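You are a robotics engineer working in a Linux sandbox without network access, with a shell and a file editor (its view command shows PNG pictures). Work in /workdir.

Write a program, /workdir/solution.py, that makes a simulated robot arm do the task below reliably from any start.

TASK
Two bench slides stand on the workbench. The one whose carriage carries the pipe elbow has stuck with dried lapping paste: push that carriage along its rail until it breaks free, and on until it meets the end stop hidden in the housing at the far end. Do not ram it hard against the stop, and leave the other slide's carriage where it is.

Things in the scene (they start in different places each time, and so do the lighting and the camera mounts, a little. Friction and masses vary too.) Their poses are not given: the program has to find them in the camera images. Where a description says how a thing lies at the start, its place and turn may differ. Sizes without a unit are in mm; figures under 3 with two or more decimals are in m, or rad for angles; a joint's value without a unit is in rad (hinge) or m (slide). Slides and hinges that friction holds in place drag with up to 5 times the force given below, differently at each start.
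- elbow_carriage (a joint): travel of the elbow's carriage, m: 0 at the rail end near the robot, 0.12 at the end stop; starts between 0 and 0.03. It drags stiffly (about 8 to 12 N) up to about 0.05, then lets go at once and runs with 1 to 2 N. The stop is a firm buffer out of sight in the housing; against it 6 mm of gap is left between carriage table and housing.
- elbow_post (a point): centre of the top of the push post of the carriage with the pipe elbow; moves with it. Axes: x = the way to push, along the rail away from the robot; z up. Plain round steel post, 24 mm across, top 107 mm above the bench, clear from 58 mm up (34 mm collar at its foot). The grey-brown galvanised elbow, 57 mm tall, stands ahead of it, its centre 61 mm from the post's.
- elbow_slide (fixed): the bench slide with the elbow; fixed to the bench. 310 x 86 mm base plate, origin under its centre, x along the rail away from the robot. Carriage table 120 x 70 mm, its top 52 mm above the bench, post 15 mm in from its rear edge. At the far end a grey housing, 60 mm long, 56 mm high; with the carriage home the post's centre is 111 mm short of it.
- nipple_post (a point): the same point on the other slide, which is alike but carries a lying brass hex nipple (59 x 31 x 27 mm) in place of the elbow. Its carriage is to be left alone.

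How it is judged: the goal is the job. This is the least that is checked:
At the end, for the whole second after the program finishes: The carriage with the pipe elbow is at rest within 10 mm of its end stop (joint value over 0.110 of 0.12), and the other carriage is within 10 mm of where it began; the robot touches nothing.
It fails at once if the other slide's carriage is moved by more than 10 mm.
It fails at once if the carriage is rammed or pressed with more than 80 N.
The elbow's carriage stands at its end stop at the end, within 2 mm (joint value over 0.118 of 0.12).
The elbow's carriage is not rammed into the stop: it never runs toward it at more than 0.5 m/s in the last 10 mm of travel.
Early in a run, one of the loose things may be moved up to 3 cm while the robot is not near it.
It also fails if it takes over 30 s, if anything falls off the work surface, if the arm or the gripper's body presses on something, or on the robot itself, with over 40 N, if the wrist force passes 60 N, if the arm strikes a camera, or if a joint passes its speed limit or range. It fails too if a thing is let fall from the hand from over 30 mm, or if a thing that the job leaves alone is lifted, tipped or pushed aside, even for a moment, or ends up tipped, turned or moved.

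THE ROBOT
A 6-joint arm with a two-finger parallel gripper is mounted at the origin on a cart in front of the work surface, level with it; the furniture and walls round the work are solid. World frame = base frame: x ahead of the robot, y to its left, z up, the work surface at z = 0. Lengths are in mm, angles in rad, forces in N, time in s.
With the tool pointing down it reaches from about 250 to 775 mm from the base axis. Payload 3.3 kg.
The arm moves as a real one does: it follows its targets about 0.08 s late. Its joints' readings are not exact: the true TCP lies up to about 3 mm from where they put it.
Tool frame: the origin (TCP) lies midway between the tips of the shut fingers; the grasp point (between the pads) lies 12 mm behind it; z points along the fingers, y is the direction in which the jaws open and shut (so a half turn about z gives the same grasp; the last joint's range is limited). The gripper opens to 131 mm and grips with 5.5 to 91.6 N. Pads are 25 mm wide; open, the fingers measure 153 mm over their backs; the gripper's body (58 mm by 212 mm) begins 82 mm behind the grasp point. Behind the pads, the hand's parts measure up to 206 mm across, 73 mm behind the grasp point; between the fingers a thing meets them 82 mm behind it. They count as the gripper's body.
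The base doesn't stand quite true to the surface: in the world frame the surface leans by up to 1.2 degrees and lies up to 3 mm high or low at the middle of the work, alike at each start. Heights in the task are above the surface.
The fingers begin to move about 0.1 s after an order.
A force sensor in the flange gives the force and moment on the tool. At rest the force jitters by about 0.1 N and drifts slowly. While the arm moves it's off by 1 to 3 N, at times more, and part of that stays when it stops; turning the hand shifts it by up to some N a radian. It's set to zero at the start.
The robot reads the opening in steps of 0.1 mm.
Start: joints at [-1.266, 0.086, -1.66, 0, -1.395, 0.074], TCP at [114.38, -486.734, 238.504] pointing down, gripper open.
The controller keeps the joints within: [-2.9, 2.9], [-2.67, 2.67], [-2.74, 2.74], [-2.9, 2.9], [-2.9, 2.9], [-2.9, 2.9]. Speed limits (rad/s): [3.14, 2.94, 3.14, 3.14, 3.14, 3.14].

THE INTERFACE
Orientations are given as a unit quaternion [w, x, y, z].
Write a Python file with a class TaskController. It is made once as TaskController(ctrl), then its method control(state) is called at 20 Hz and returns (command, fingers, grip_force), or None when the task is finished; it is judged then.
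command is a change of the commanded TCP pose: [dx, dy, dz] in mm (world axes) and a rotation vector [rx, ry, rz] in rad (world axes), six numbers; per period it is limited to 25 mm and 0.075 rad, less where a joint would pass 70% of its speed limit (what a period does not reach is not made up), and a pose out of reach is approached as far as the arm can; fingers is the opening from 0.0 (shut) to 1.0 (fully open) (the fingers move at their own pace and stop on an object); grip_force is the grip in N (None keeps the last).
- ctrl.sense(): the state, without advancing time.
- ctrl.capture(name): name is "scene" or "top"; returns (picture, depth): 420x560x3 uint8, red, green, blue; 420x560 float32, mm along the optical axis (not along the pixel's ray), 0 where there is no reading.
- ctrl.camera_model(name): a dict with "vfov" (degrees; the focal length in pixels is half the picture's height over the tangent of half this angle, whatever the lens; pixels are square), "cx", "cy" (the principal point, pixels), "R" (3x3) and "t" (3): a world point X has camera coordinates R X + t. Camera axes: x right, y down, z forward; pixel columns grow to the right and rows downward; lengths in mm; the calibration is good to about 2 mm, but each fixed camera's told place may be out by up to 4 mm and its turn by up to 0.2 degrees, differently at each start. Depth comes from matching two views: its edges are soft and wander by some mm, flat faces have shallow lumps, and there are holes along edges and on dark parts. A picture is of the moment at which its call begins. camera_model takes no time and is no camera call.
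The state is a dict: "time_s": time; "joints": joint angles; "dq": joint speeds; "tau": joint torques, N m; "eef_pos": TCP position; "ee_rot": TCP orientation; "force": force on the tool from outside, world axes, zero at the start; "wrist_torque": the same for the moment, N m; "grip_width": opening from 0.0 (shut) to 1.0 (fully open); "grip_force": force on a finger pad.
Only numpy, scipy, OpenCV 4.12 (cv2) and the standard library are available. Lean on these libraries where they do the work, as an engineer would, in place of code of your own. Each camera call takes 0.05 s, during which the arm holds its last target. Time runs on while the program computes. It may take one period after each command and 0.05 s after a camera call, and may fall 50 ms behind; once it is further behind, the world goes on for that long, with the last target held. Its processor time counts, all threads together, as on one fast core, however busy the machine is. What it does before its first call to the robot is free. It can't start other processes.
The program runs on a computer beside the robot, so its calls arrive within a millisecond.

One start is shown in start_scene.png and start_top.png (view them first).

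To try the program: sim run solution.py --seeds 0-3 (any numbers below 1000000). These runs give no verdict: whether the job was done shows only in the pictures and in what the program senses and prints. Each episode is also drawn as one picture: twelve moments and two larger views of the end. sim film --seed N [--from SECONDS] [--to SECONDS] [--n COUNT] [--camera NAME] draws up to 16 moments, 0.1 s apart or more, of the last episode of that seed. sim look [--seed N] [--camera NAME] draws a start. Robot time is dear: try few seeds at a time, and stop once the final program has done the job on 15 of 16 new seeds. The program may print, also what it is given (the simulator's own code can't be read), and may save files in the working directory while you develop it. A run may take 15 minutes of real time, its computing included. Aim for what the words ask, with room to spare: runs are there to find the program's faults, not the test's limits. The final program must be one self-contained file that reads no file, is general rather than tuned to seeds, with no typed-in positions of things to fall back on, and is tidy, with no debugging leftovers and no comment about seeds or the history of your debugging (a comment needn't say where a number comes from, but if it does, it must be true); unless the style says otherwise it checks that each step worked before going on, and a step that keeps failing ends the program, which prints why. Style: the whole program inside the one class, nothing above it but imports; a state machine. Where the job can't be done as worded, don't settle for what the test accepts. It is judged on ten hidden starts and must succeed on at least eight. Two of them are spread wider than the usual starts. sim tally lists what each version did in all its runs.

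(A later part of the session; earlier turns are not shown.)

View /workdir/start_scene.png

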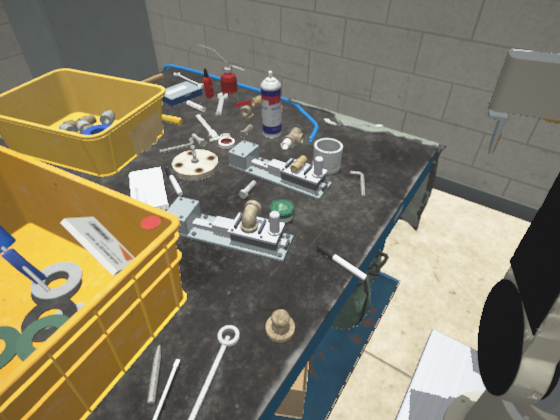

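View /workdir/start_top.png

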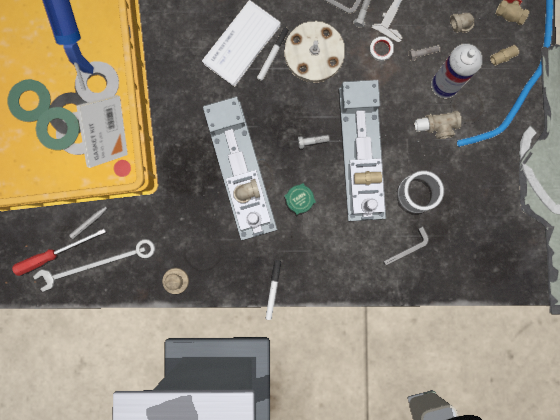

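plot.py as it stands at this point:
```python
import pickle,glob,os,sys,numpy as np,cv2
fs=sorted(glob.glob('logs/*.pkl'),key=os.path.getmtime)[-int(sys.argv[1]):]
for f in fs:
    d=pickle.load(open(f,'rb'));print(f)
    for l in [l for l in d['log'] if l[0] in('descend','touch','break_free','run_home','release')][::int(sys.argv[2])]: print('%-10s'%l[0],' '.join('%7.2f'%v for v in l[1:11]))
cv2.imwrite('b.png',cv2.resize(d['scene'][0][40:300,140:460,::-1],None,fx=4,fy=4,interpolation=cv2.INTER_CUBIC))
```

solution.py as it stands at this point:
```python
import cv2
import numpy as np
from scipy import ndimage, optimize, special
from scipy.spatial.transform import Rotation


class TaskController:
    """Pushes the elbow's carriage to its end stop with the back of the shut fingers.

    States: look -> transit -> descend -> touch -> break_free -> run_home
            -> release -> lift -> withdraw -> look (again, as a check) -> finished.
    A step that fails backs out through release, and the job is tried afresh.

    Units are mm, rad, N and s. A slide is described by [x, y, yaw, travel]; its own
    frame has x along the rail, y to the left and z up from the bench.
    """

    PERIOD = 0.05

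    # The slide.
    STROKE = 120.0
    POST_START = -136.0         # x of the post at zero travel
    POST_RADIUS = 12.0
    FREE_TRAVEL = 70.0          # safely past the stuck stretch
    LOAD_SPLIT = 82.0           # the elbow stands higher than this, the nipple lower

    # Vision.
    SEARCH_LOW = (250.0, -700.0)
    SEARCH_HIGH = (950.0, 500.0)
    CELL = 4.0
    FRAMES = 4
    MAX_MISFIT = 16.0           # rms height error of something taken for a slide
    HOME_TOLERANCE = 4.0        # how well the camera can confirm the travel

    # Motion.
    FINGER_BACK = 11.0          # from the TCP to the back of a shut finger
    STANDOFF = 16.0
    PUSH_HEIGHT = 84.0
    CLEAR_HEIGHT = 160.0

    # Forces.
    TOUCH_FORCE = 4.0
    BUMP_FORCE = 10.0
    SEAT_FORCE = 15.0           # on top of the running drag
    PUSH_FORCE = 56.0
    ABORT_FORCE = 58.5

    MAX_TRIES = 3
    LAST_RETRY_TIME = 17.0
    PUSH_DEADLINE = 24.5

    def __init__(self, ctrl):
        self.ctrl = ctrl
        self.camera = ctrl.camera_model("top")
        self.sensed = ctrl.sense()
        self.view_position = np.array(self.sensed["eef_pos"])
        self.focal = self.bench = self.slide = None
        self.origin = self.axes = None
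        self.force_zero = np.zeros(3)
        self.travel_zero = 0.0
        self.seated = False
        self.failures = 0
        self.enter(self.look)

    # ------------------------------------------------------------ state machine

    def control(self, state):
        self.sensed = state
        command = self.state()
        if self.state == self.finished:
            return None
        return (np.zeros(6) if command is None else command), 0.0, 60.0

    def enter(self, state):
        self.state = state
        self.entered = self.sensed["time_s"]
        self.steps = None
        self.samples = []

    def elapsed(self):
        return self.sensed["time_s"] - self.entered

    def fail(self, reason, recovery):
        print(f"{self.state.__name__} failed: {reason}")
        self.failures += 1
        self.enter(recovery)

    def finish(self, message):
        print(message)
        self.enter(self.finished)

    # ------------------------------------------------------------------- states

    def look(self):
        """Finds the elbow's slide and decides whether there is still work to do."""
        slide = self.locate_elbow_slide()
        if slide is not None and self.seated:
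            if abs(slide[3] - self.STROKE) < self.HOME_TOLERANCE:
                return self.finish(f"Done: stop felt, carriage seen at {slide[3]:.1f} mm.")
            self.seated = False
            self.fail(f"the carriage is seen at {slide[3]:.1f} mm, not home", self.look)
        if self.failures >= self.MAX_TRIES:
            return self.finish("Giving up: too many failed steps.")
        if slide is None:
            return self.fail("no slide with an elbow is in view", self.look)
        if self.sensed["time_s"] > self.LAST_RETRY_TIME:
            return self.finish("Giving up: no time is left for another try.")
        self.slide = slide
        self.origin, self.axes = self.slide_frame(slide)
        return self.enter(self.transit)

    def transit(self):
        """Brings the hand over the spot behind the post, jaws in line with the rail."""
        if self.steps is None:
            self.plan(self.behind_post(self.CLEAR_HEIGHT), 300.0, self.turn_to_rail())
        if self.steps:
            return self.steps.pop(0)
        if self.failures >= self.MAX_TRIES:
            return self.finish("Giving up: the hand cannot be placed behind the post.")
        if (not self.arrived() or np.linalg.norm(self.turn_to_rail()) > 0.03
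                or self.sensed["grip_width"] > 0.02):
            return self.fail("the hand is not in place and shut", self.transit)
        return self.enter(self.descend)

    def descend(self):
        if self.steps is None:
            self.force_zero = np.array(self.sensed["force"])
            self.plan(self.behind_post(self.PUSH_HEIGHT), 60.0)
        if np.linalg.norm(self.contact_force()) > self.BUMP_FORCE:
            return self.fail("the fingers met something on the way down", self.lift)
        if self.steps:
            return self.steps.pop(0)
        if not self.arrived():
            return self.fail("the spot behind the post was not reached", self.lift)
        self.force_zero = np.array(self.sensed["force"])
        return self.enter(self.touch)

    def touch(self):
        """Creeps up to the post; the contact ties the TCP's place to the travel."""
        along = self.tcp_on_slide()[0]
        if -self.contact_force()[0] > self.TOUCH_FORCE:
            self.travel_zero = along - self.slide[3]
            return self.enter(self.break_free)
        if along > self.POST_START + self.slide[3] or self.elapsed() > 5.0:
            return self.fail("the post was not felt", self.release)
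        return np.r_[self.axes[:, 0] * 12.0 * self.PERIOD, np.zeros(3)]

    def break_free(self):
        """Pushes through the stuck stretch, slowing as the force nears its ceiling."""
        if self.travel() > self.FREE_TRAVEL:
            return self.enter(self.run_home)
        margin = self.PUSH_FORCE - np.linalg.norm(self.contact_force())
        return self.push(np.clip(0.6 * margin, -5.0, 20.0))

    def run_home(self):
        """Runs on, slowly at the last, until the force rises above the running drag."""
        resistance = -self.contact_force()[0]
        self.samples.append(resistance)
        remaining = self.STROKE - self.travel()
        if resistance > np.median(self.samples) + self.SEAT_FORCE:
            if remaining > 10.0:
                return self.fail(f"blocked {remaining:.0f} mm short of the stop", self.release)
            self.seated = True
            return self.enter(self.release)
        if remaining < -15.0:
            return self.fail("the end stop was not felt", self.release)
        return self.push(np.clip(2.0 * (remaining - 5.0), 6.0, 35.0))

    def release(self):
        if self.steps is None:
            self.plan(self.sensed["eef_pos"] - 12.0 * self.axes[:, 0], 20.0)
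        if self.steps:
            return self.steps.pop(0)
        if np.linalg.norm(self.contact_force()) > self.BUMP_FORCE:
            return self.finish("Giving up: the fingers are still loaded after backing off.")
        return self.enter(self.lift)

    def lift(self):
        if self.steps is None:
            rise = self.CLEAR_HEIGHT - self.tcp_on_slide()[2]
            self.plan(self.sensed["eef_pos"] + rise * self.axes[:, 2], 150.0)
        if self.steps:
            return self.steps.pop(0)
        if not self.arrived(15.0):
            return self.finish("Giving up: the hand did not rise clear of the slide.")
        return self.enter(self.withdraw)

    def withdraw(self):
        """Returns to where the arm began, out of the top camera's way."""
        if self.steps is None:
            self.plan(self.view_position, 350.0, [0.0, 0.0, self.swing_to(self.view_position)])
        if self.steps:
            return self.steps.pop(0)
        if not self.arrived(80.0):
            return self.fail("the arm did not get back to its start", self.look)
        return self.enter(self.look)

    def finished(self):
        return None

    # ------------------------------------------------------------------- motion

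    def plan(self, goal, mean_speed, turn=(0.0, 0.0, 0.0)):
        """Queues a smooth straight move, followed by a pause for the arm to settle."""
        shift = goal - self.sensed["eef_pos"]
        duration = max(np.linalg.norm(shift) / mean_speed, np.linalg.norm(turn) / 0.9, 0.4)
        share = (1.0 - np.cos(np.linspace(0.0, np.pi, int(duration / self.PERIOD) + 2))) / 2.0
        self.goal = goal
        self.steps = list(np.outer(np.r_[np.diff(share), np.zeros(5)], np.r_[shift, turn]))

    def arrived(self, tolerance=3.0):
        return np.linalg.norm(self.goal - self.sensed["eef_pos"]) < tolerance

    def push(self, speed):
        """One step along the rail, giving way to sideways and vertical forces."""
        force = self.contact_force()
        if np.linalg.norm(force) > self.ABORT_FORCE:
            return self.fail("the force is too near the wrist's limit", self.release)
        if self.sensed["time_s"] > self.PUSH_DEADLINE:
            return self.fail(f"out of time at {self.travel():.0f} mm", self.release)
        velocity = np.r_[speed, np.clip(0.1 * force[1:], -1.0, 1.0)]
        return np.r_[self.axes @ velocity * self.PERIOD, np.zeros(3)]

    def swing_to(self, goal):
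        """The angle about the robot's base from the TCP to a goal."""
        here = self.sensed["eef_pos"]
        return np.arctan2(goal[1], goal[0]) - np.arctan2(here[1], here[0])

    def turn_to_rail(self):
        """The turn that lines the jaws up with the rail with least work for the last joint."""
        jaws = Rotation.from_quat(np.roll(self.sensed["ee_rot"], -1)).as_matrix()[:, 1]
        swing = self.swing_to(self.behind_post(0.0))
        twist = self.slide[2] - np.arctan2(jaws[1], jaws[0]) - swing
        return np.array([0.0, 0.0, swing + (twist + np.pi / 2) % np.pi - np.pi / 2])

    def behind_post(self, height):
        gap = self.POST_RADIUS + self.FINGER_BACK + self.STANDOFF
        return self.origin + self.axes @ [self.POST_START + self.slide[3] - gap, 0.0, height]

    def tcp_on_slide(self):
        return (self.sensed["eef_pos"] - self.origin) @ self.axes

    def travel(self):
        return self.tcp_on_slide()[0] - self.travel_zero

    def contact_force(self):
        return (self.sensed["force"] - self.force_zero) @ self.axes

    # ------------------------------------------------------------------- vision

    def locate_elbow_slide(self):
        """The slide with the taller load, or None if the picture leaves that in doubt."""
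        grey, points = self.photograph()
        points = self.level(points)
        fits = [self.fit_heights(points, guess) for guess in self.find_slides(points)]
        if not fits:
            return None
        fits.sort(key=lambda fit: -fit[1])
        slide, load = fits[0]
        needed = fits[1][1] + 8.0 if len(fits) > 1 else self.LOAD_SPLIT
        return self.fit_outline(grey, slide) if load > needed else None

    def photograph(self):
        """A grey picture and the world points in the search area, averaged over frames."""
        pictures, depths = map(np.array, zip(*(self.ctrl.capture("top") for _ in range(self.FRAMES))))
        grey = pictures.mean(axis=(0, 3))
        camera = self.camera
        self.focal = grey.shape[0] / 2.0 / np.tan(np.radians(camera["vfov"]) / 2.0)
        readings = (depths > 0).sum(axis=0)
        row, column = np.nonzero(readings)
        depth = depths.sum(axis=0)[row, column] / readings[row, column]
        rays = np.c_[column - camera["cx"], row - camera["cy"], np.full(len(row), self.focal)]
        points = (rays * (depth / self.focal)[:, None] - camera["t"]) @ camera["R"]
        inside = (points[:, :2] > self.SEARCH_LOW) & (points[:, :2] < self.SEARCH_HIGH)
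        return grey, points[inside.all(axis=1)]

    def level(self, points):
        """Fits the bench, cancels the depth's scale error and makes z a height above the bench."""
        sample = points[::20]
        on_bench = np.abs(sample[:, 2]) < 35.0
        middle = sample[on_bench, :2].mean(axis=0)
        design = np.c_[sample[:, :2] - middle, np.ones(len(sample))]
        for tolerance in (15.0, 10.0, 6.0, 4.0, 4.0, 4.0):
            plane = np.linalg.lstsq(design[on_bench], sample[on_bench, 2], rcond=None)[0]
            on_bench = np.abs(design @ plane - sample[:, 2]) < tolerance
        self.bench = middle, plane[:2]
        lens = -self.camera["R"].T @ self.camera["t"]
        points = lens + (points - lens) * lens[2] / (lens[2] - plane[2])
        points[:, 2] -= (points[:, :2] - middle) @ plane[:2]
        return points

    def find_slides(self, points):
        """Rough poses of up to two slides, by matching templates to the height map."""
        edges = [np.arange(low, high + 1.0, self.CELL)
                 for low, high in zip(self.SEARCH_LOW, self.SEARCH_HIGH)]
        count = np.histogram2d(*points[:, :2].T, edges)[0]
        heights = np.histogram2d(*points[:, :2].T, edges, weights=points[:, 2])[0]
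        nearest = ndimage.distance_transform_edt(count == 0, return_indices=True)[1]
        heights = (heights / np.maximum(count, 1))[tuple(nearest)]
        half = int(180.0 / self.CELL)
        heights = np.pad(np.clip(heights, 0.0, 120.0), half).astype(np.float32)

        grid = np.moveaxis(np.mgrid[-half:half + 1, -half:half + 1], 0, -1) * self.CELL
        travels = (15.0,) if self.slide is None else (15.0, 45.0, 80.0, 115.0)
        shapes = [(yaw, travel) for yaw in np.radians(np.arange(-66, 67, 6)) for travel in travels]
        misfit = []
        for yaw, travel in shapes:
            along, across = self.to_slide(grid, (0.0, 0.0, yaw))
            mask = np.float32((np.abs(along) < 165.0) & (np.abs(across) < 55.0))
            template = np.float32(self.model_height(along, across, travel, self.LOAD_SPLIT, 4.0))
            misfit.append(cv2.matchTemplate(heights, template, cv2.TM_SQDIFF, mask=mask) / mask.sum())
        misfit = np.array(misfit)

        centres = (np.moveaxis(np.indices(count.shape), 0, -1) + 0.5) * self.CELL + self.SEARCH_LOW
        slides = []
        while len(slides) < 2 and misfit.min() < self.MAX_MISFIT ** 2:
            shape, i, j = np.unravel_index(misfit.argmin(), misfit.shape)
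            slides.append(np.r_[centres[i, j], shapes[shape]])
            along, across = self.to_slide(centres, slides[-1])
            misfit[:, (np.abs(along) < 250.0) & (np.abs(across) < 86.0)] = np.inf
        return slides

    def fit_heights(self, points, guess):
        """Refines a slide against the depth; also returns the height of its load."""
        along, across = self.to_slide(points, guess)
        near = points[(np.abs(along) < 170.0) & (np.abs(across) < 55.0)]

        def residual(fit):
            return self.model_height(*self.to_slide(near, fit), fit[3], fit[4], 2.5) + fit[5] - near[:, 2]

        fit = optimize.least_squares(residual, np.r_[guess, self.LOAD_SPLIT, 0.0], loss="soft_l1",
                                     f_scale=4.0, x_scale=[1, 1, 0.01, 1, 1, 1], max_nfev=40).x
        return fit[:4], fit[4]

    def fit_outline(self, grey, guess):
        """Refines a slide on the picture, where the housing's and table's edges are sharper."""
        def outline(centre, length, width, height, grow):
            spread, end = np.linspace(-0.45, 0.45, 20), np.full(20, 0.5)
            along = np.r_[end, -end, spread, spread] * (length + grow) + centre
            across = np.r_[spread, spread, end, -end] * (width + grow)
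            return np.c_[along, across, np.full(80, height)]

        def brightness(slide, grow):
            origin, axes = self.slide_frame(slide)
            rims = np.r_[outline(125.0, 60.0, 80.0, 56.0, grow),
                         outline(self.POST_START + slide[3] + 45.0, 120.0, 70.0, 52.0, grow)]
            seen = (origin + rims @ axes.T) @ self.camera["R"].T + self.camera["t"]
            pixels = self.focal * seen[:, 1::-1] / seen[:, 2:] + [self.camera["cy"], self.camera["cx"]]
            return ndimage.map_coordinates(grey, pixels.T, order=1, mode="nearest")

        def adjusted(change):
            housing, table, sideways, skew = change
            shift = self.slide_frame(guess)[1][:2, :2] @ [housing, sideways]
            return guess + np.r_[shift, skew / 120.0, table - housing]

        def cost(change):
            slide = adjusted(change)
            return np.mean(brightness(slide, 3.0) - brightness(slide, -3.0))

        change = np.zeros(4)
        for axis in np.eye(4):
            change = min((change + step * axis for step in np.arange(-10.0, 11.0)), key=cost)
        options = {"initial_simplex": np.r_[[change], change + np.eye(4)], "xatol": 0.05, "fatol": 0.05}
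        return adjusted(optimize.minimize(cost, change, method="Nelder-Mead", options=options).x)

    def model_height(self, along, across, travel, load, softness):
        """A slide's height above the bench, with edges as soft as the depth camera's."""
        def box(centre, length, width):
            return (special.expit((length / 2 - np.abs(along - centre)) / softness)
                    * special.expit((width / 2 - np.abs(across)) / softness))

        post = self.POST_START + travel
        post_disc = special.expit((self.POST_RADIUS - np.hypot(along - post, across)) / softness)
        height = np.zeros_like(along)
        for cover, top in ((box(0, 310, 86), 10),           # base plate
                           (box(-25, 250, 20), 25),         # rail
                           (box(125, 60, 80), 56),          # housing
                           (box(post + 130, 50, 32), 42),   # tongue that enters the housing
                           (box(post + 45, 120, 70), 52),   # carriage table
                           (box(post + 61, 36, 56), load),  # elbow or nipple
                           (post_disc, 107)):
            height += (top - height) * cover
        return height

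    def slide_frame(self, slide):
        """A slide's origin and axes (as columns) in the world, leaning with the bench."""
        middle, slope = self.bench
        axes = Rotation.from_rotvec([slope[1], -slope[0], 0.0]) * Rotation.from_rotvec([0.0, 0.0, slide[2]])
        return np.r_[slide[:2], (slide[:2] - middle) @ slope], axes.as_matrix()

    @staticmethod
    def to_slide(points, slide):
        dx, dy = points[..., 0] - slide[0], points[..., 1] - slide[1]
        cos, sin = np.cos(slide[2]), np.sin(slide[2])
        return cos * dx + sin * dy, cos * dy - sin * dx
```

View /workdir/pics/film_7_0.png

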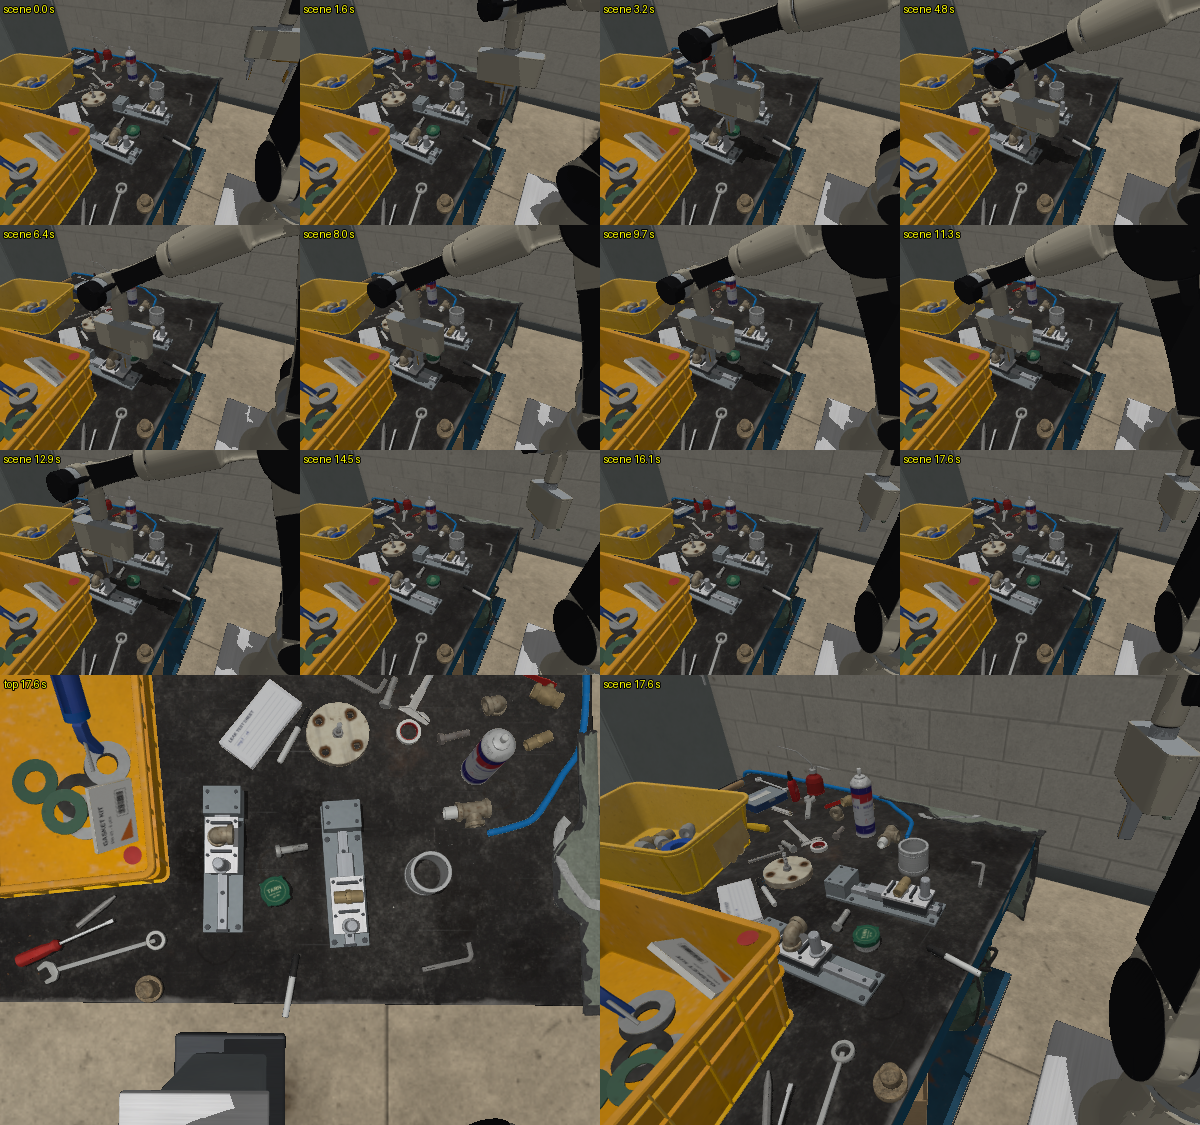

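```bash
cd /workdir; python3 - <<'E'
s=open('solution.py').read()
def r(a,b):
    global s
    assert s.count(a)==1,a
    s=s.replace(a,b)
r('''    FREE_TRAVEL = 70.0          # safely past the stuck stretch
''','''    STUCK_TRAVEL = 40.0         # surely still stuck below this
    FREE_TRAVEL = 70.0          # surely free above this
''')
r("FINGER_BACK = 11.0","FINGER_BACK = 14.0")
r("    STANDOFF = 16.0\n","    STANDOFF = 16.0\n    PLACE_ERROR = 8.0           # how far camera and arm may disagree\n")
r("    SEAT_FORCE = 15.0 ","    MAX_RUNNING_DRAG = 12.0\n    SEAT_FORCE = 15.0 ")
r('''    LAST_RETRY_TIME = 17.0
    PUSH_DEADLINE = 24.5
''','''    LAST_RETRY_TIME = 18.5
    LAST_CHECK_TIME = 24.0
    PUSH_DEADLINE = 26.5
''')
r('''        self.focal = self''','''        self.target = self.goal = self.view_position
        self.focal = self''')
r('''        return (np.zeros(6) if command is None else command), 0.0, 60.0
''','''        if command is None:
            command = np.zeros(6)
        self.target = self.target + command[:3]
        return command, 0.0, self.GRIP_FORCE
''')
r("    TOUCH_FORCE = 4.0\n","    GRIP_FORCE = 60.0           # keeps the fingers shut on each other\n    TOUCH_FORCE = 4.0\n")
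r('''            return self.fail("the hand is not in place''','''            self.target = np.array(self.sensed["eef_pos"])
            return self.fail("the hand is not in place''')
r('''        along = self.tcp_on_slide()[0]
        if -self.contact_force()[0] > self.TOUCH_FORCE:
            self.travel_zero = along - self.slide[3]
            return self.enter(self.break_free)
        if along > self.POST_START + self.slide[3] or self.elapsed() > 5.0:
''','''        self.travel_zero = self.POST_START - self.POST_RADIUS - self.FINGER_BACK
        overrun = self.travel() - self.slide[3]
        if -self.contact_force()[0] > self.TOUCH_FORCE:
            self.travel_zero += np.clip(overrun, -self.PLACE_ERROR, self.PLACE_ERROR)
            return self.enter(self.break_free)
        if overrun > self.PLACE_ERROR and self.slide[3] > self.STUCK_TRAVEL:
            # A carriage that is already free may run too lightly to be felt.
            return self.enter(self.break_free)
        if overrun > 2.0 * self.PLACE_ERROR or self.elapsed() > 3.5:
''')
r("np.median(self.samples) + self.SEAT_FORCE:","min(np.median(self.samples), self.MAX_RUNNING_DRAG) + self.SEAT_FORCE:")
r("if remaining > 10.0:","if remaining > self.PLACE_ERROR + self.HOME_TOLERANCE:")
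r("if remaining < -15.0:","if remaining < -2.0 * self.PLACE_ERROR:")
r("np.clip(2.0 * (remaining - 5.0), 6.0, 35.0)","np.clip(2.0 * (remaining - 3.0), 8.0, 35.0)")
r('- 12.0 * self.axes[:, 0], 20.0)','- 10.0 * self.axes[:, 0], 25.0)')
r('''        return self.enter(self.withdraw)
''','''        if self.sensed["time_s"] > self.LAST_CHECK_TIME:
            return self.finish("Stop felt, but no time is left to confirm it by camera."
                               if self.seated else "Giving up: no time is left for another try.")
        return self.enter(self.withdraw)
''')
r("tolerance=3.0","tolerance=5.0")
r('''        velocity = np.r_[speed, np.clip(0.1 * force[1:], -1.0, 1.0)]
''','''        side_load = force[1:] - np.clip(force[1:], -self.SENSOR_ERROR, self.SENSOR_ERROR)
        velocity = np.r_[speed, np.clip(0.4 * side_load, -3.0, 3.0)]
''')
r("    TOUCH_FORCE = 4.0\n","    SENSOR_ERROR = 2.5\n    TOUCH_FORCE = 4.0\n")
open('solution.py','w').write(s)
E
cat > summ.py <<'E'
import pickle,glob,os,sys,numpy as np
for f in sorted(glob.glob('logs/*.pkl'),key=os.path.getmtime)[-int(sys.argv[1]):]:
    L=pickle.load(open(f,'rb'))['log'];A=np.array([l[1:] for l in L if l[0] in('break_free','run_home')]);q=A[:,7]
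    print(f,'stuck',np.median(A[q<46,4:7],0).round(1),'run',np.median(A[(q>65)&(q<112),4:7],0).round(1),'end',A[-1,1:9].round(1),'y',A[:,2].min().round(1),A[:,2].max().round(1),'vmax',(np.diff(q)/np.diff(A[:,0])).max().round())
E
cat solution.py logtail.py > logged.py; sim run logged.py --seeds 1-4; python3 summ.py 4
python3 - <<'E'
import pickle,numpy as np
d=pickle.load(open('/workdir/data/2_227806.pkl','rb'));dep=d['top'][0][1];m=d['top_m']
fo=210/np.tan(np.radians(m['vfov']/2)); v,u=np.nonzero(dep>0); z=dep[v,u]
P=(np.stack([(u-m['cx'])/fo*z,(v-m['cy'])/fo*z,z],-1)-m['t'])@m['R']
for x in range(450,900,50):
    Q=P[(abs(P[:,0]-x)<25)&(P[:,2]>125)&(P[:,1]>-100)&(P[:,1]<200)]
    if len(Q):print(x,Q[:,1].min().round(),Q[:,2].max().round())
E
```

```text
seed 1: ran (17.72 s, 1.02 s of it while the program computed)
  peaks (forces smoothed over 0.04 s; joint_speed as a share of its limit): {'wrist_N': 21.22, 'joint_speed': 0.46}
  printed:
    Done: stop felt, carriage seen at 120.2 mm.
    233243 [ 5.8237e+02 -3.3934e+02 -1.6000e-01  8.6000e-01] tz -156.1 [-0.58  0.25 -1.82  0.   -1.07  1.15] transit@0.0 descend@2.0 touch@3.6 break_free@5.6 run_home@9.1 release@12.0 lift@12.7 withdraw@13.6 look@15.2 finished@15.3
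seed 2: ran (17.56 s, 0.96 s of it while the program computed)
  peaks (forces smoothed over 0.04 s; joint_speed as a share of its limit): {'wrist_N': 23.59, 'joint_speed': 0.36}
  printed:
    Done: stop felt, carriage seen at 120.2 mm.
    219784 [ 6.7029e+02 -4.6900e+01  1.8000e-01  1.9630e+01] tz -162.8 [-0.07  0.27 -1.8   0.   -1.07  1.32] transit@0.0 descend@2.7 touch@4.3 break_free@5.8 run_home@8.3 release@11.3 lift@12.0 withdraw@12.9 look@15.1 finished@15.2
seed 3: ran (17.7 s, 1.0 s of it while the program computed)
  peaks (forces smoothed over 0.04 s; joint_speed as a share of its limit): {'wrist_N': 19.72, 'joint_speed': 0.29}
  printed:
    Done: stop felt, carriage seen at 120.3 mm.
    227806 [ 6.4133e+02 -3.0012e+02  2.9000e-01  3.2400e+00] tz -158.1 [-0.57  0.42 -1.59  0.   -1.13  0.71] transit@0.0 descend@2.2 touch@3.8 break_free@5.6 run_home@9.0 release@11.9 lift@12.6 withdraw@13.5 look@15.3 finished@15.3
seed 4: ran (18.85 s, 1.05 s of it while the program computed)
  peaks (forces smoothed over 0.04 s; joint_speed as a share of its limit): {'wrist_N': 24.16, 'joint_speed': 0.38}
  printed:
    Done: stop felt, carriage seen at 120.7 mm.
    228135 [ 5.5562e+02 -8.5640e+01 -5.1000e-01  1.6280e+01] tz -154.9 [ 0.08  0.02 -2.09  0.   -1.03 -0.99] transit@0.0 descend@3.5 touch@5.1 break_free@7.2 run_home@10.0 release@12.8 lift@13.6 withdraw@14.4 look@16.4 finished@16.4
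seed 1 drawn, picture: /workdir/pics/film_11_1.png
seed 2 drawn, picture: /workdir/pics/film_11_2.png
seed 3 drawn, picture: /workdir/pics/film_11_3.png
seed 4 drawn, picture: /workdir/pics/film_11_4.png
4 run
logs/end_227806.pkl stuck [-5.4 -0.2  1.5] run [-1.6 -1.3  0. ] end [-38.3  -0.9  84.4 -17.5  -1.6   5.5 119.9   0. ] y -1.4 -0.8 vmax 39.0
logs/end_219784.pkl stuck [-7.4 -0.4  3. ] run [-3.9  0.9 -1.8] end [-42.7  -0.3  84.2 -20.4   1.2   9.1 120.2   0. ] y -0.4 -0.3 vmax 41.0
logs/end_233243.pkl stuck [-5.5 -1.   2.7] run [-1.8 -1.4 -0.3] end [-35.9  -0.3  84.3 -17.1  -3.3   8.  120.2   0. ] y -0.6 -0.3 vmax 40.0
logs/end_228135.pkl stuck [-7.8  2.8  3.1] run [-4.1  1.6 -1.7] end [-34.7   0.6  84.6 -19.5   6.2   8.9 120.2   0. ] y 0.2 0.7 vmax 39.0
550 194.0 194.0
600 49.0 222.0
650 52.0 225.0
700 55.0 211.0
750 60.0 218.0
800 68.0 213.0
850 74.0 209.0
```

```bash
cd /workdir; sed -i 's/FINGER_BACK = 14.0/FINGER_BACK = 11.0/; s/CLEAR_HEIGHT = 160.0/CLEAR_HEIGHT = 180.0/; s/self.PUSH_HEIGHT), 60.0)/self.PUSH_HEIGHT), 70.0)/' solution.py
cat solution.py logtail.py > fault.py; cat >> fault.py <<'E'
    def push(s,v):
        if s.failures==0 and s.travel()>85: return s.fail('injected',s.release)
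        return super().push(v)
E
sim run fault.py --seeds 5; sed -n 1,215p solution.py
```

```text
seed 5: ran (25.11 s, 1.71 s of it while the program computed)
  peaks (forces smoothed over 0.04 s; joint_speed as a share of its limit): {'wrist_N': 22.86, 'joint_speed': 0.54}
  printed:
    run_home failed: injected
    Done: stop felt, carriage seen at 121.0 mm.
    228662 [ 5.4227e+02 -4.0766e+02 -3.3000e-01  8.7750e+01] tz -159.0 [-0.63  0.44 -1.57  0.   -1.14  1.28] transit@0.0 descend@1.9 touch@3.6 break_free@5.1 run_home@7.1 release@7.6 lift@8.3 withdraw@9.3 look@10.7 transit@10.8 descend@13.2 touch@14.9 break_free@17.1 run_home@17.2 release@19.5 lift@20.3 withdraw@21.2 look@22.7 finished@22.7
seed 5 drawn, picture: /workdir/pics/film_12_5.png
1 run
import cv2
import numpy as np
from scipy import ndimage, optimize, special
from scipy.spatial.transform import Rotation


class TaskController:
    """Pushes the elbow's carriage to its end stop with the back of the shut fingers.

    States: look -> transit -> descend -> touch -> break_free -> run_home
            -> release -> lift -> withdraw -> look (again, as a check) -> finished.
    A step that fails backs out through release, and the job is tried afresh.

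    Units are mm, rad, N and s. A slide is described by [x, y, yaw, travel]; its own
    frame has x along the rail, y to the left and z up from the bench.
    """

    PERIOD = 0.05

    # The slide.
    STROKE = 120.0
    POST_START = -136.0         # x of the post at zero travel
    POST_RADIUS = 12.0
    STUCK_TRAVEL = 40.0         # surely still stuck below this
    FREE_TRAVEL = 70.0          # surely free above this
    LOAD_SPLIT = 82.0           # the elbow stands higher than this, the nipple lower

    # Vision.
    SEARCH_LOW = (250.0, -700.0)
    SEARCH_HIGH = (950.0, 500.0)
    CELL = 4.0
    FRAMES = 4
    MAX_MISFIT = 16.0           # rms height error of something taken for a slide
    HOME_TOLERANCE = 4.0        # how well the camera can confirm the travel

    # Motion.
    FINGER_BACK = 11.0          # from the TCP to the back of a shut finger
    STANDOFF = 16.0
    PLACE_ERROR = 8.0           # how far camera and arm may disagree
    PUSH_HEIGHT = 84.0
    CLEAR_HEIGHT = 180.0

    # Forces.
    GRIP_FORCE = 60.0           # keeps the fingers shut on each other
    SENSOR_ERROR = 2.5
    TOUCH_FORCE = 4.0
    BUMP_FORCE = 10.0
    MAX_RUNNING_DRAG = 12.0
    SEAT_FORCE = 15.0           # on top of the running drag
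    PUSH_FORCE = 56.0
    ABORT_FORCE = 58.5

    MAX_TRIES = 3
    LAST_RETRY_TIME = 18.5
    LAST_CHECK_TIME = 24.0
    PUSH_DEADLINE = 26.5

    def __init__(self, ctrl):
        self.ctrl = ctrl
        self.camera = ctrl.camera_model("top")
        self.sensed = ctrl.sense()
        self.view_position = np.array(self.sensed["eef_pos"])
        self.target = self.goal = self.view_position
        self.focal = self.bench = self.slide = None
        self.origin = self.axes = None
        self.force_zero = np.zeros(3)
        self.travel_zero = 0.0
        self.seated = False
        self.failures = 0
        self.enter(self.look)

    # ------------------------------------------------------------ state machine

    def control(self, state):
        self.sensed = state
        command = self.state()
        if self.state == self.finished:
            return None
        if command is None:
            command = np.zeros(6)
        self.target = self.target + command[:3]
        return command, 0.0, self.GRIP_FORCE

    def enter(self, state):
        self.state = state
        self.entered = self.sensed["time_s"]
        self.steps = None
        self.samples = []

    def elapsed(self):
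        return self.sensed["time_s"] - self.entered

    def fail(self, reason, recovery):
        print(f"{self.state.__name__} failed: {reason}")
        self.failures += 1
        self.enter(recovery)

    def finish(self, message):
        print(message)
        self.enter(self.finished)

    # ------------------------------------------------------------------- states

    def look(self):
        """Finds the elbow's slide and decides whether there is still work to do."""
        slide = self.locate_elbow_slide()
        if slide is not None and self.seated:
            if abs(slide[3] - self.STROKE) < self.HOME_TOLERANCE:
                return self.finish(f"Done: stop felt, carriage seen at {slide[3]:.1f} mm.")
            self.seated = False
            self.fail(f"the carriage is seen at {slide[3]:.1f} mm, not home", self.look)
        if self.failures >= self.MAX_TRIES:
            return self.finish("Giving up: too many failed steps.")
        if slide is None:
            return self.fail("no slide with an elbow is in view", self.look)
        if self.sensed["time_s"] > self.LAST_RETRY_TIME:
            return self.finish("Giving up: no time is left for another try.")
        self.slide = slide
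        self.origin, self.axes = self.slide_frame(slide)
        return self.enter(self.transit)

    def transit(self):
        """Brings the hand over the spot behind the post, jaws in line with the rail."""
        if self.steps is None:
            self.plan(self.behind_post(self.CLEAR_HEIGHT), 300.0, self.turn_to_rail())
        if self.steps:
            return self.steps.pop(0)
        if self.failures >= self.MAX_TRIES:
            return self.finish("Giving up: the hand cannot be placed behind the post.")
        if (not self.arrived() or np.linalg.norm(self.turn_to_rail()) > 0.03
                or self.sensed["grip_width"] > 0.02):
            self.target = np.array(self.sensed["eef_pos"])
            return self.fail("the hand is not in place and shut", self.transit)
        return self.enter(self.descend)

    def descend(self):
        if self.steps is None:
            self.force_zero = np.array(self.sensed["force"])
            self.plan(self.behind_post(self.PUSH_HEIGHT), 70.0)
        if np.linalg.norm(self.contact_force()) > self.BUMP_FORCE:
            return self.fail("the fingers met something on the way down", self.lift)
        if self.steps:
            return self.steps.pop(0)
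        if not self.arrived():
            return self.fail("the spot behind the post was not reached", self.lift)
        self.force_zero = np.array(self.sensed["force"])
        return self.enter(self.touch)

    def touch(self):
        """Creeps up to the post; the contact ties the TCP's place to the travel."""
        self.travel_zero = self.POST_START - self.POST_RADIUS - self.FINGER_BACK
        overrun = self.travel() - self.slide[3]
        if -self.contact_force()[0] > self.TOUCH_FORCE:
            self.travel_zero += np.clip(overrun, -self.PLACE_ERROR, self.PLACE_ERROR)
            return self.enter(self.break_free)
        if overrun > self.PLACE_ERROR and self.slide[3] > self.STUCK_TRAVEL:
            # A carriage that is already free may run too lightly to be felt.
            return self.enter(self.break_free)
        if overrun > 2.0 * self.PLACE_ERROR or self.elapsed() > 3.5:
            return self.fail("the post was not felt", self.release)
        return np.r_[self.axes[:, 0] * 12.0 * self.PERIOD, np.zeros(3)]

    def break_free(self):
        """Pushes through the stuck stretch, slowing as the force nears its ceiling."""
        if self.travel() > self.FREE_TRAVEL:
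            return self.enter(self.run_home)
        margin = self.PUSH_FORCE - np.linalg.norm(self.contact_force())
        return self.push(np.clip(0.6 * margin, -5.0, 20.0))

    def run_home(self):
        """Runs on, slowly at the last, until the force rises above the running drag."""
        resistance = -self.contact_force()[0]
        self.samples.append(resistance)
        remaining = self.STROKE - self.travel()
        if resistance > min(np.median(self.samples), self.MAX_RUNNING_DRAG) + self.SEAT_FORCE:
            if remaining > self.PLACE_ERROR + self.HOME_TOLERANCE:
                return self.fail(f"blocked {remaining:.0f} mm short of the stop", self.release)
            self.seated = True
            return self.enter(self.release)
        if remaining < -2.0 * self.PLACE_ERROR:
            return self.fail("the end stop was not felt", self.release)
        return self.push(np.clip(2.0 * (remaining - 3.0), 8.0, 35.0))

    def release(self):
        if self.steps is None:
            self.plan(self.sensed["eef_pos"] - 10.0 * self.axes[:, 0], 25.0)
        if self.steps:
            return self.steps.pop(0)
        if np.linalg.norm(self.contact_force()) > self.BUMP_FORCE:
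            return self.finish("Giving up: the fingers are still loaded after backing off.")
        return self.enter(self.lift)

    def lift(self):
        if self.steps is None:
            rise = self.CLEAR_HEIGHT - self.tcp_on_slide()[2]
            self.plan(self.sensed["eef_pos"] + rise * self.axes[:, 2], 150.0)
        if self.steps:
            return self.steps.pop(0)
        if not self.arrived(15.0):
            return self.finish("Giving up: the hand did not rise clear of the slide.")
        if self.sensed["time_s"] > self.LAST_CHECK_TIME:
            return self.finish("Stop felt, but no time is left to confirm it by camera."
                               if self.seated else "Giving up: no time is left for another try.")
        return self.enter(self.withdraw)

    def withdraw(self):
        """Returns to where the arm began, out of the top camera's way."""
        if self.steps is None:
            self.plan(self.view_position, 350.0, [0.0, 0.0, self.swing_to(self.view_position)])
        if self.steps:
            return self.steps.pop(0)
        if not self.arrived(80.0):
            return self.fail("the arm did not get back to its start", self.look)
        return self.enter(self.look)
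```

```bash
cd /workdir; sed -i 's/shift = goal - self.sensed\["eef_pos"\]/shift = goal - self.target/; s/A step that fails backs out through release, and/When a step fails the hand backs out, and/' solution.py; grep -n "self.target" solution.py; sim run solution.py --seeds 100-103
```

```text
63:        self.target = self.goal = self.view_position
81:        self.target = self.target + command[:3]
132:            self.target = np.array(self.sensed["eef_pos"])
223:        shift = goal - self.target
seed 100: ran (19.35 s, 1.0 s of it while the program computed)
  peaks (forces smoothed over 0.04 s; joint_speed as a share of its limit): {'wrist_N': 22.61, 'joint_speed': 0.32}
  printed:
    Done: stop felt, carriage seen at 120.3 mm.
seed 101: ran (16.66 s, 0.96 s of it while the program computed)
  peaks (forces smoothed over 0.04 s; joint_speed as a share of its limit): {'wrist_N': 22.28, 'joint_speed': 0.32}
  printed:
    Done: stop felt, carriage seen at 119.8 mm.
seed 102: ran (17.58 s, 0.98 s of it while the program computed)
  peaks (forces smoothed over 0.04 s; joint_speed as a share of its limit): {'wrist_N': 22.54, 'joint_speed': 0.48}
  printed:
    Done: stop felt, carriage seen at 120.1 mm.
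seed 103: ran (16.41 s, 1.01 s of it while the program computed)
  peaks (forces smoothed over 0.04 s; joint_speed as a share of its limit): {'wrist_N': 21.36, 'joint_speed': 0.35}
  printed:
    Done: stop felt, carriage seen at 120.5 mm.
seed 100 drawn, picture: /workdir/pics/film_16_100.png
seed 101 drawn, picture: /workdir/pics/film_16_101.png
seed 102 drawn, picture: /workdir/pics/film_16_102.png
seed 103 drawn, picture: /workdir/pics/film_16_103.png
4 run
```

```bash
cd /workdir; sim run solution.py --seeds 104-109 | grep -v drawn
```

```text
seed 104: ran (17.36 s, 0.96 s of it while the program computed)
  peaks (forces smoothed over 0.04 s; joint_speed as a share of its limit): {'wrist_N': 20.93, 'joint_speed': 0.48}
  printed:
    Done: stop felt, carriage seen at 120.7 mm.
seed 105: ran (18.07 s, 0.92 s of it while the program computed)
  peaks (forces smoothed over 0.04 s; joint_speed as a share of its limit): {'wrist_N': 22.65, 'joint_speed': 0.42}
  printed:
    Done: stop felt, carriage seen at 120.3 mm.
seed 106: ran (17.27 s, 0.97 s of it while the program computed)
  peaks (forces smoothed over 0.04 s; joint_speed as a share of its limit): {'wrist_N': 19.95, 'joint_speed': 0.35}
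  printed:
    Done: stop felt, carriage seen at 120.6 mm.
seed 107: ran (18.15 s, 0.95 s of it while the program computed)
  peaks (forces smoothed over 0.04 s; joint_speed as a share of its limit): {'wrist_N': 22.22, 'joint_speed': 0.39}
  printed:
    Done: stop felt, carriage seen at 120.4 mm.
seed 108: ran (17.26 s, 0.86 s of it while the program computed)
  peaks (forces smoothed over 0.04 s; joint_speed as a share of its limit): {'wrist_N': 24.14, 'joint_speed': 0.38}
  printed:
    Done: stop felt, carriage seen at 120.3 mm.
seed 109: ran (15.62 s, 0.92 s of it while the program computed)
  peaks (forces smoothed over 0.04 s; joint_speed as a share of its limit): {'wrist_N': 23.7, 'joint_speed': 0.52}
  printed:
    Done: stop felt, carriage seen at 120.3 mm.
6 run
```

```bash
cd /workdir; sim run solution.py --seeds 110-115 | grep -v drawn; sim tally; python3 - <<'E'
import cv2,glob,numpy as np
I=[cv2.imread(glob.glob('/workdir/pics/film_*_%d.png'%s)[0])[700:1030,110:530] for s in range(100,116)]
cv2.imwrite('/workdir/a.png',np.vstack([np.hstack(I[i:i+4]) for i in range(0,16,4)]))
E
```

View /workdir/a.png

```text
seed 110: ran (16.99 s, 0.99 s of it while the program computed)
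  peaks (forces smoothed over 0.04 s; joint_speed as a share of its limit): {'wrist_N': 22.69, 'joint_speed': 0.42}
  printed:
    Done: stop felt, carriage seen at 120.2 mm.
seed 111: ran (17.98 s, 0.98 s of it while the program computed)
  peaks (forces smoothed over 0.04 s; joint_speed as a share of its limit): {'wrist_N': 23.24, 'joint_speed': 0.4}
  printed:
    Done: stop felt, carriage seen at 120.9 mm.
seed 112: ran (17.35 s, 1.0 s of it while the program computed)
  peaks (forces smoothed over 0.04 s; joint_speed as a share of its limit): {'wrist_N': 24.53, 'joint_speed': 0.48}
  printed:
    Done: stop felt, carriage seen at 120.1 mm.
seed 113: ran (18.59 s, 0.99 s of it while the program computed)
  peaks (forces smoothed over 0.04 s; joint_speed as a share of its limit): {'wrist_N': 21.71, 'joint_speed': 0.36}
  printed:
    Done: stop felt, carriage seen at 120.6 mm.
seed 114: ran (17.35 s, 1.0 s of it while the program computed)
  peaks (forces smoothed over 0.04 s; joint_speed as a share of its limit): {'wrist_N': 19.81, 'joint_speed': 0.41}
  printed:
    Done: stop felt, carriage seen at 119.8 mm.
seed 115: ran (16.87 s, 0.97 s of it while the program computed)
  peaks (forces smoothed over 0.04 s; joint_speed as a share of its limit): {'wrist_N': 21.64, 'joint_speed': 0.47}
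  printed:
    Done: stop felt, carriage seen at 120.0 mm.
6 run
version 1, grab.py: 6 runs, on seeds 0-5; peak wrist force 0 N, highest fall 0 mm, largest shift of a thing to be left alone 0 mm
version 2, logged.py: 1 runs, on seeds 0; peak wrist force 23 N, highest fall 0 mm, largest shift of a thing to be left alone 0 mm
version 3, logged.py: 4 runs, on seeds 1-4; peak wrist force 24 N, highest fall 0 mm, largest shift of a thing to be left alone 0 mm
version 4, fault.py: 1 runs, on seeds 5; peak wrist force 23 N, highest fall 0 mm, largest shift of a thing to be left alone 0 mm
version 5, solution.py as it stands: 16 runs, on seeds 100-115; peak wrist force 24 N, highest fall 0 mm, largest shift of a thing to be left alone 0 mm
```

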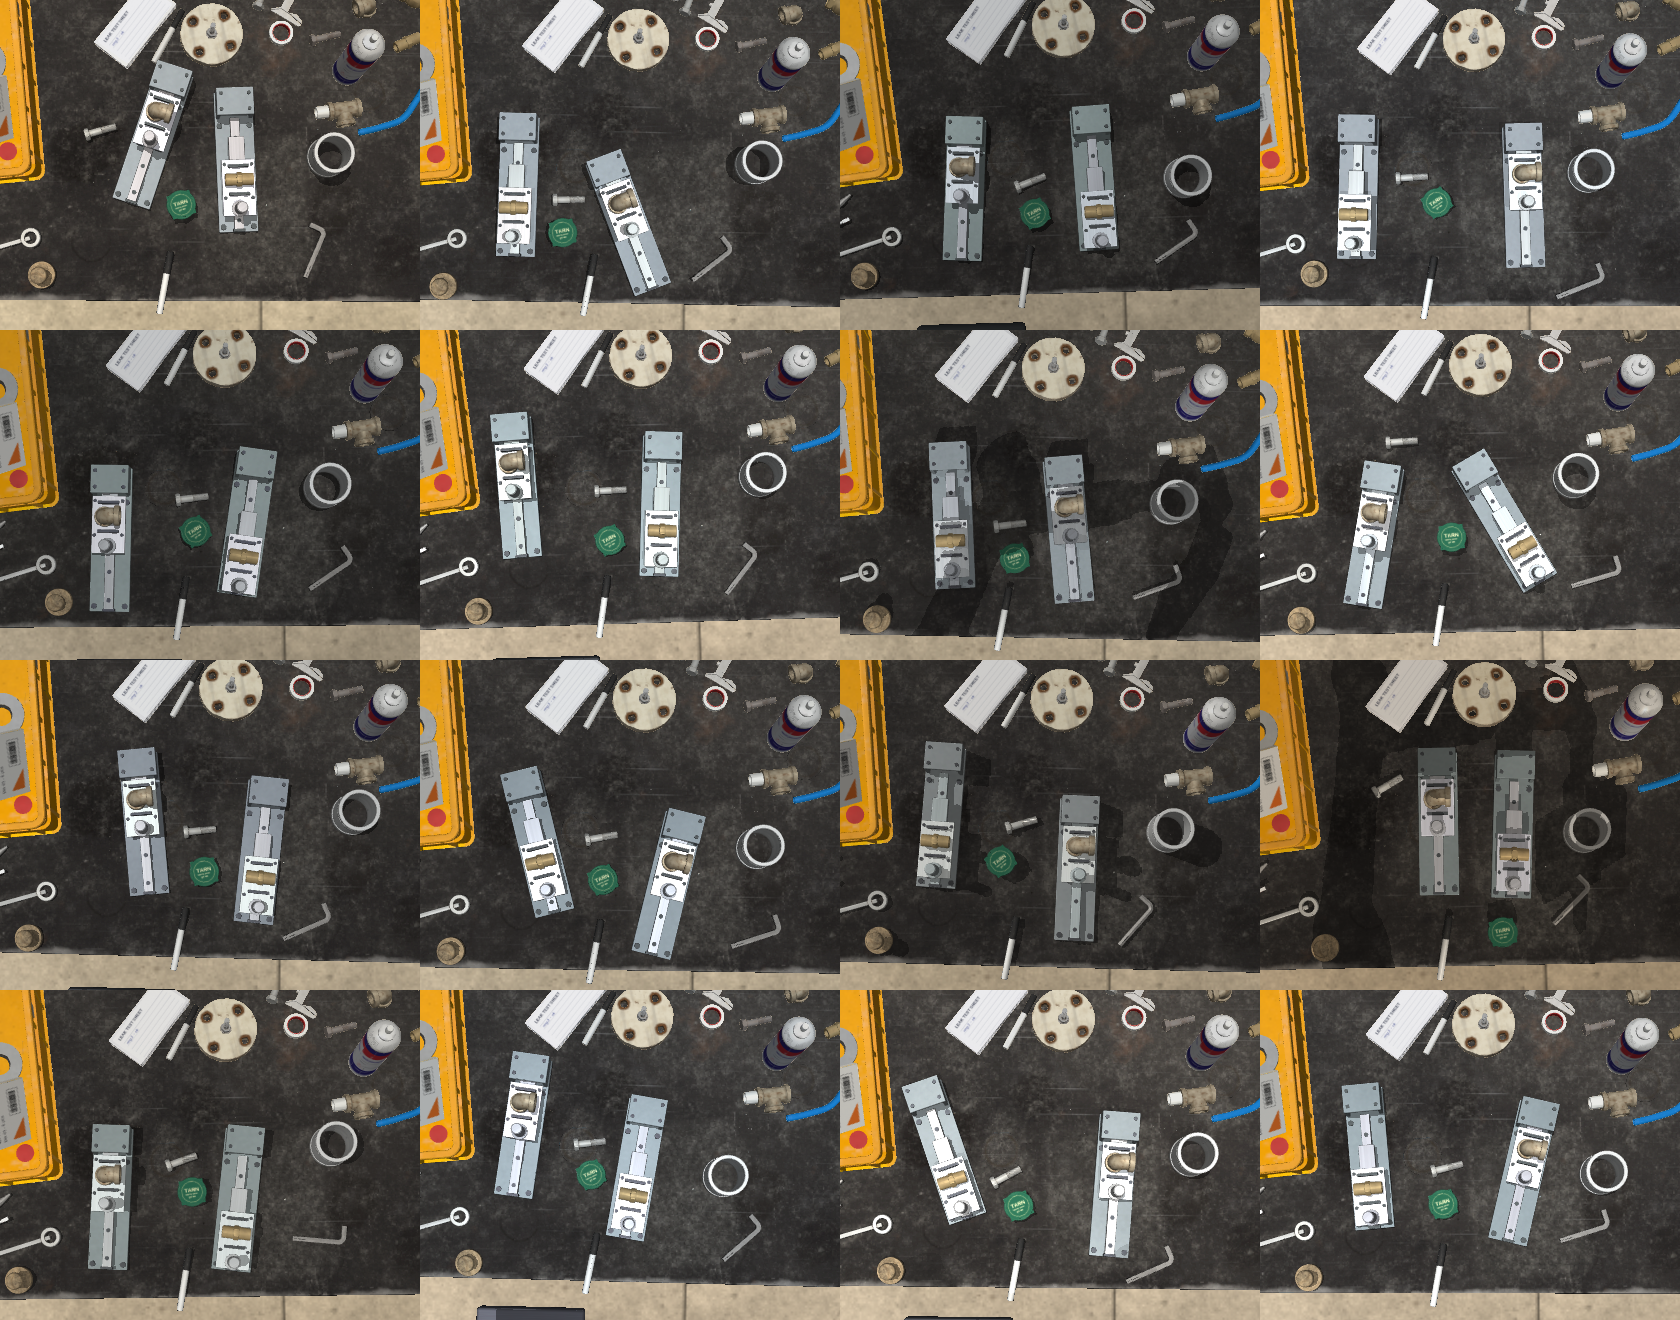

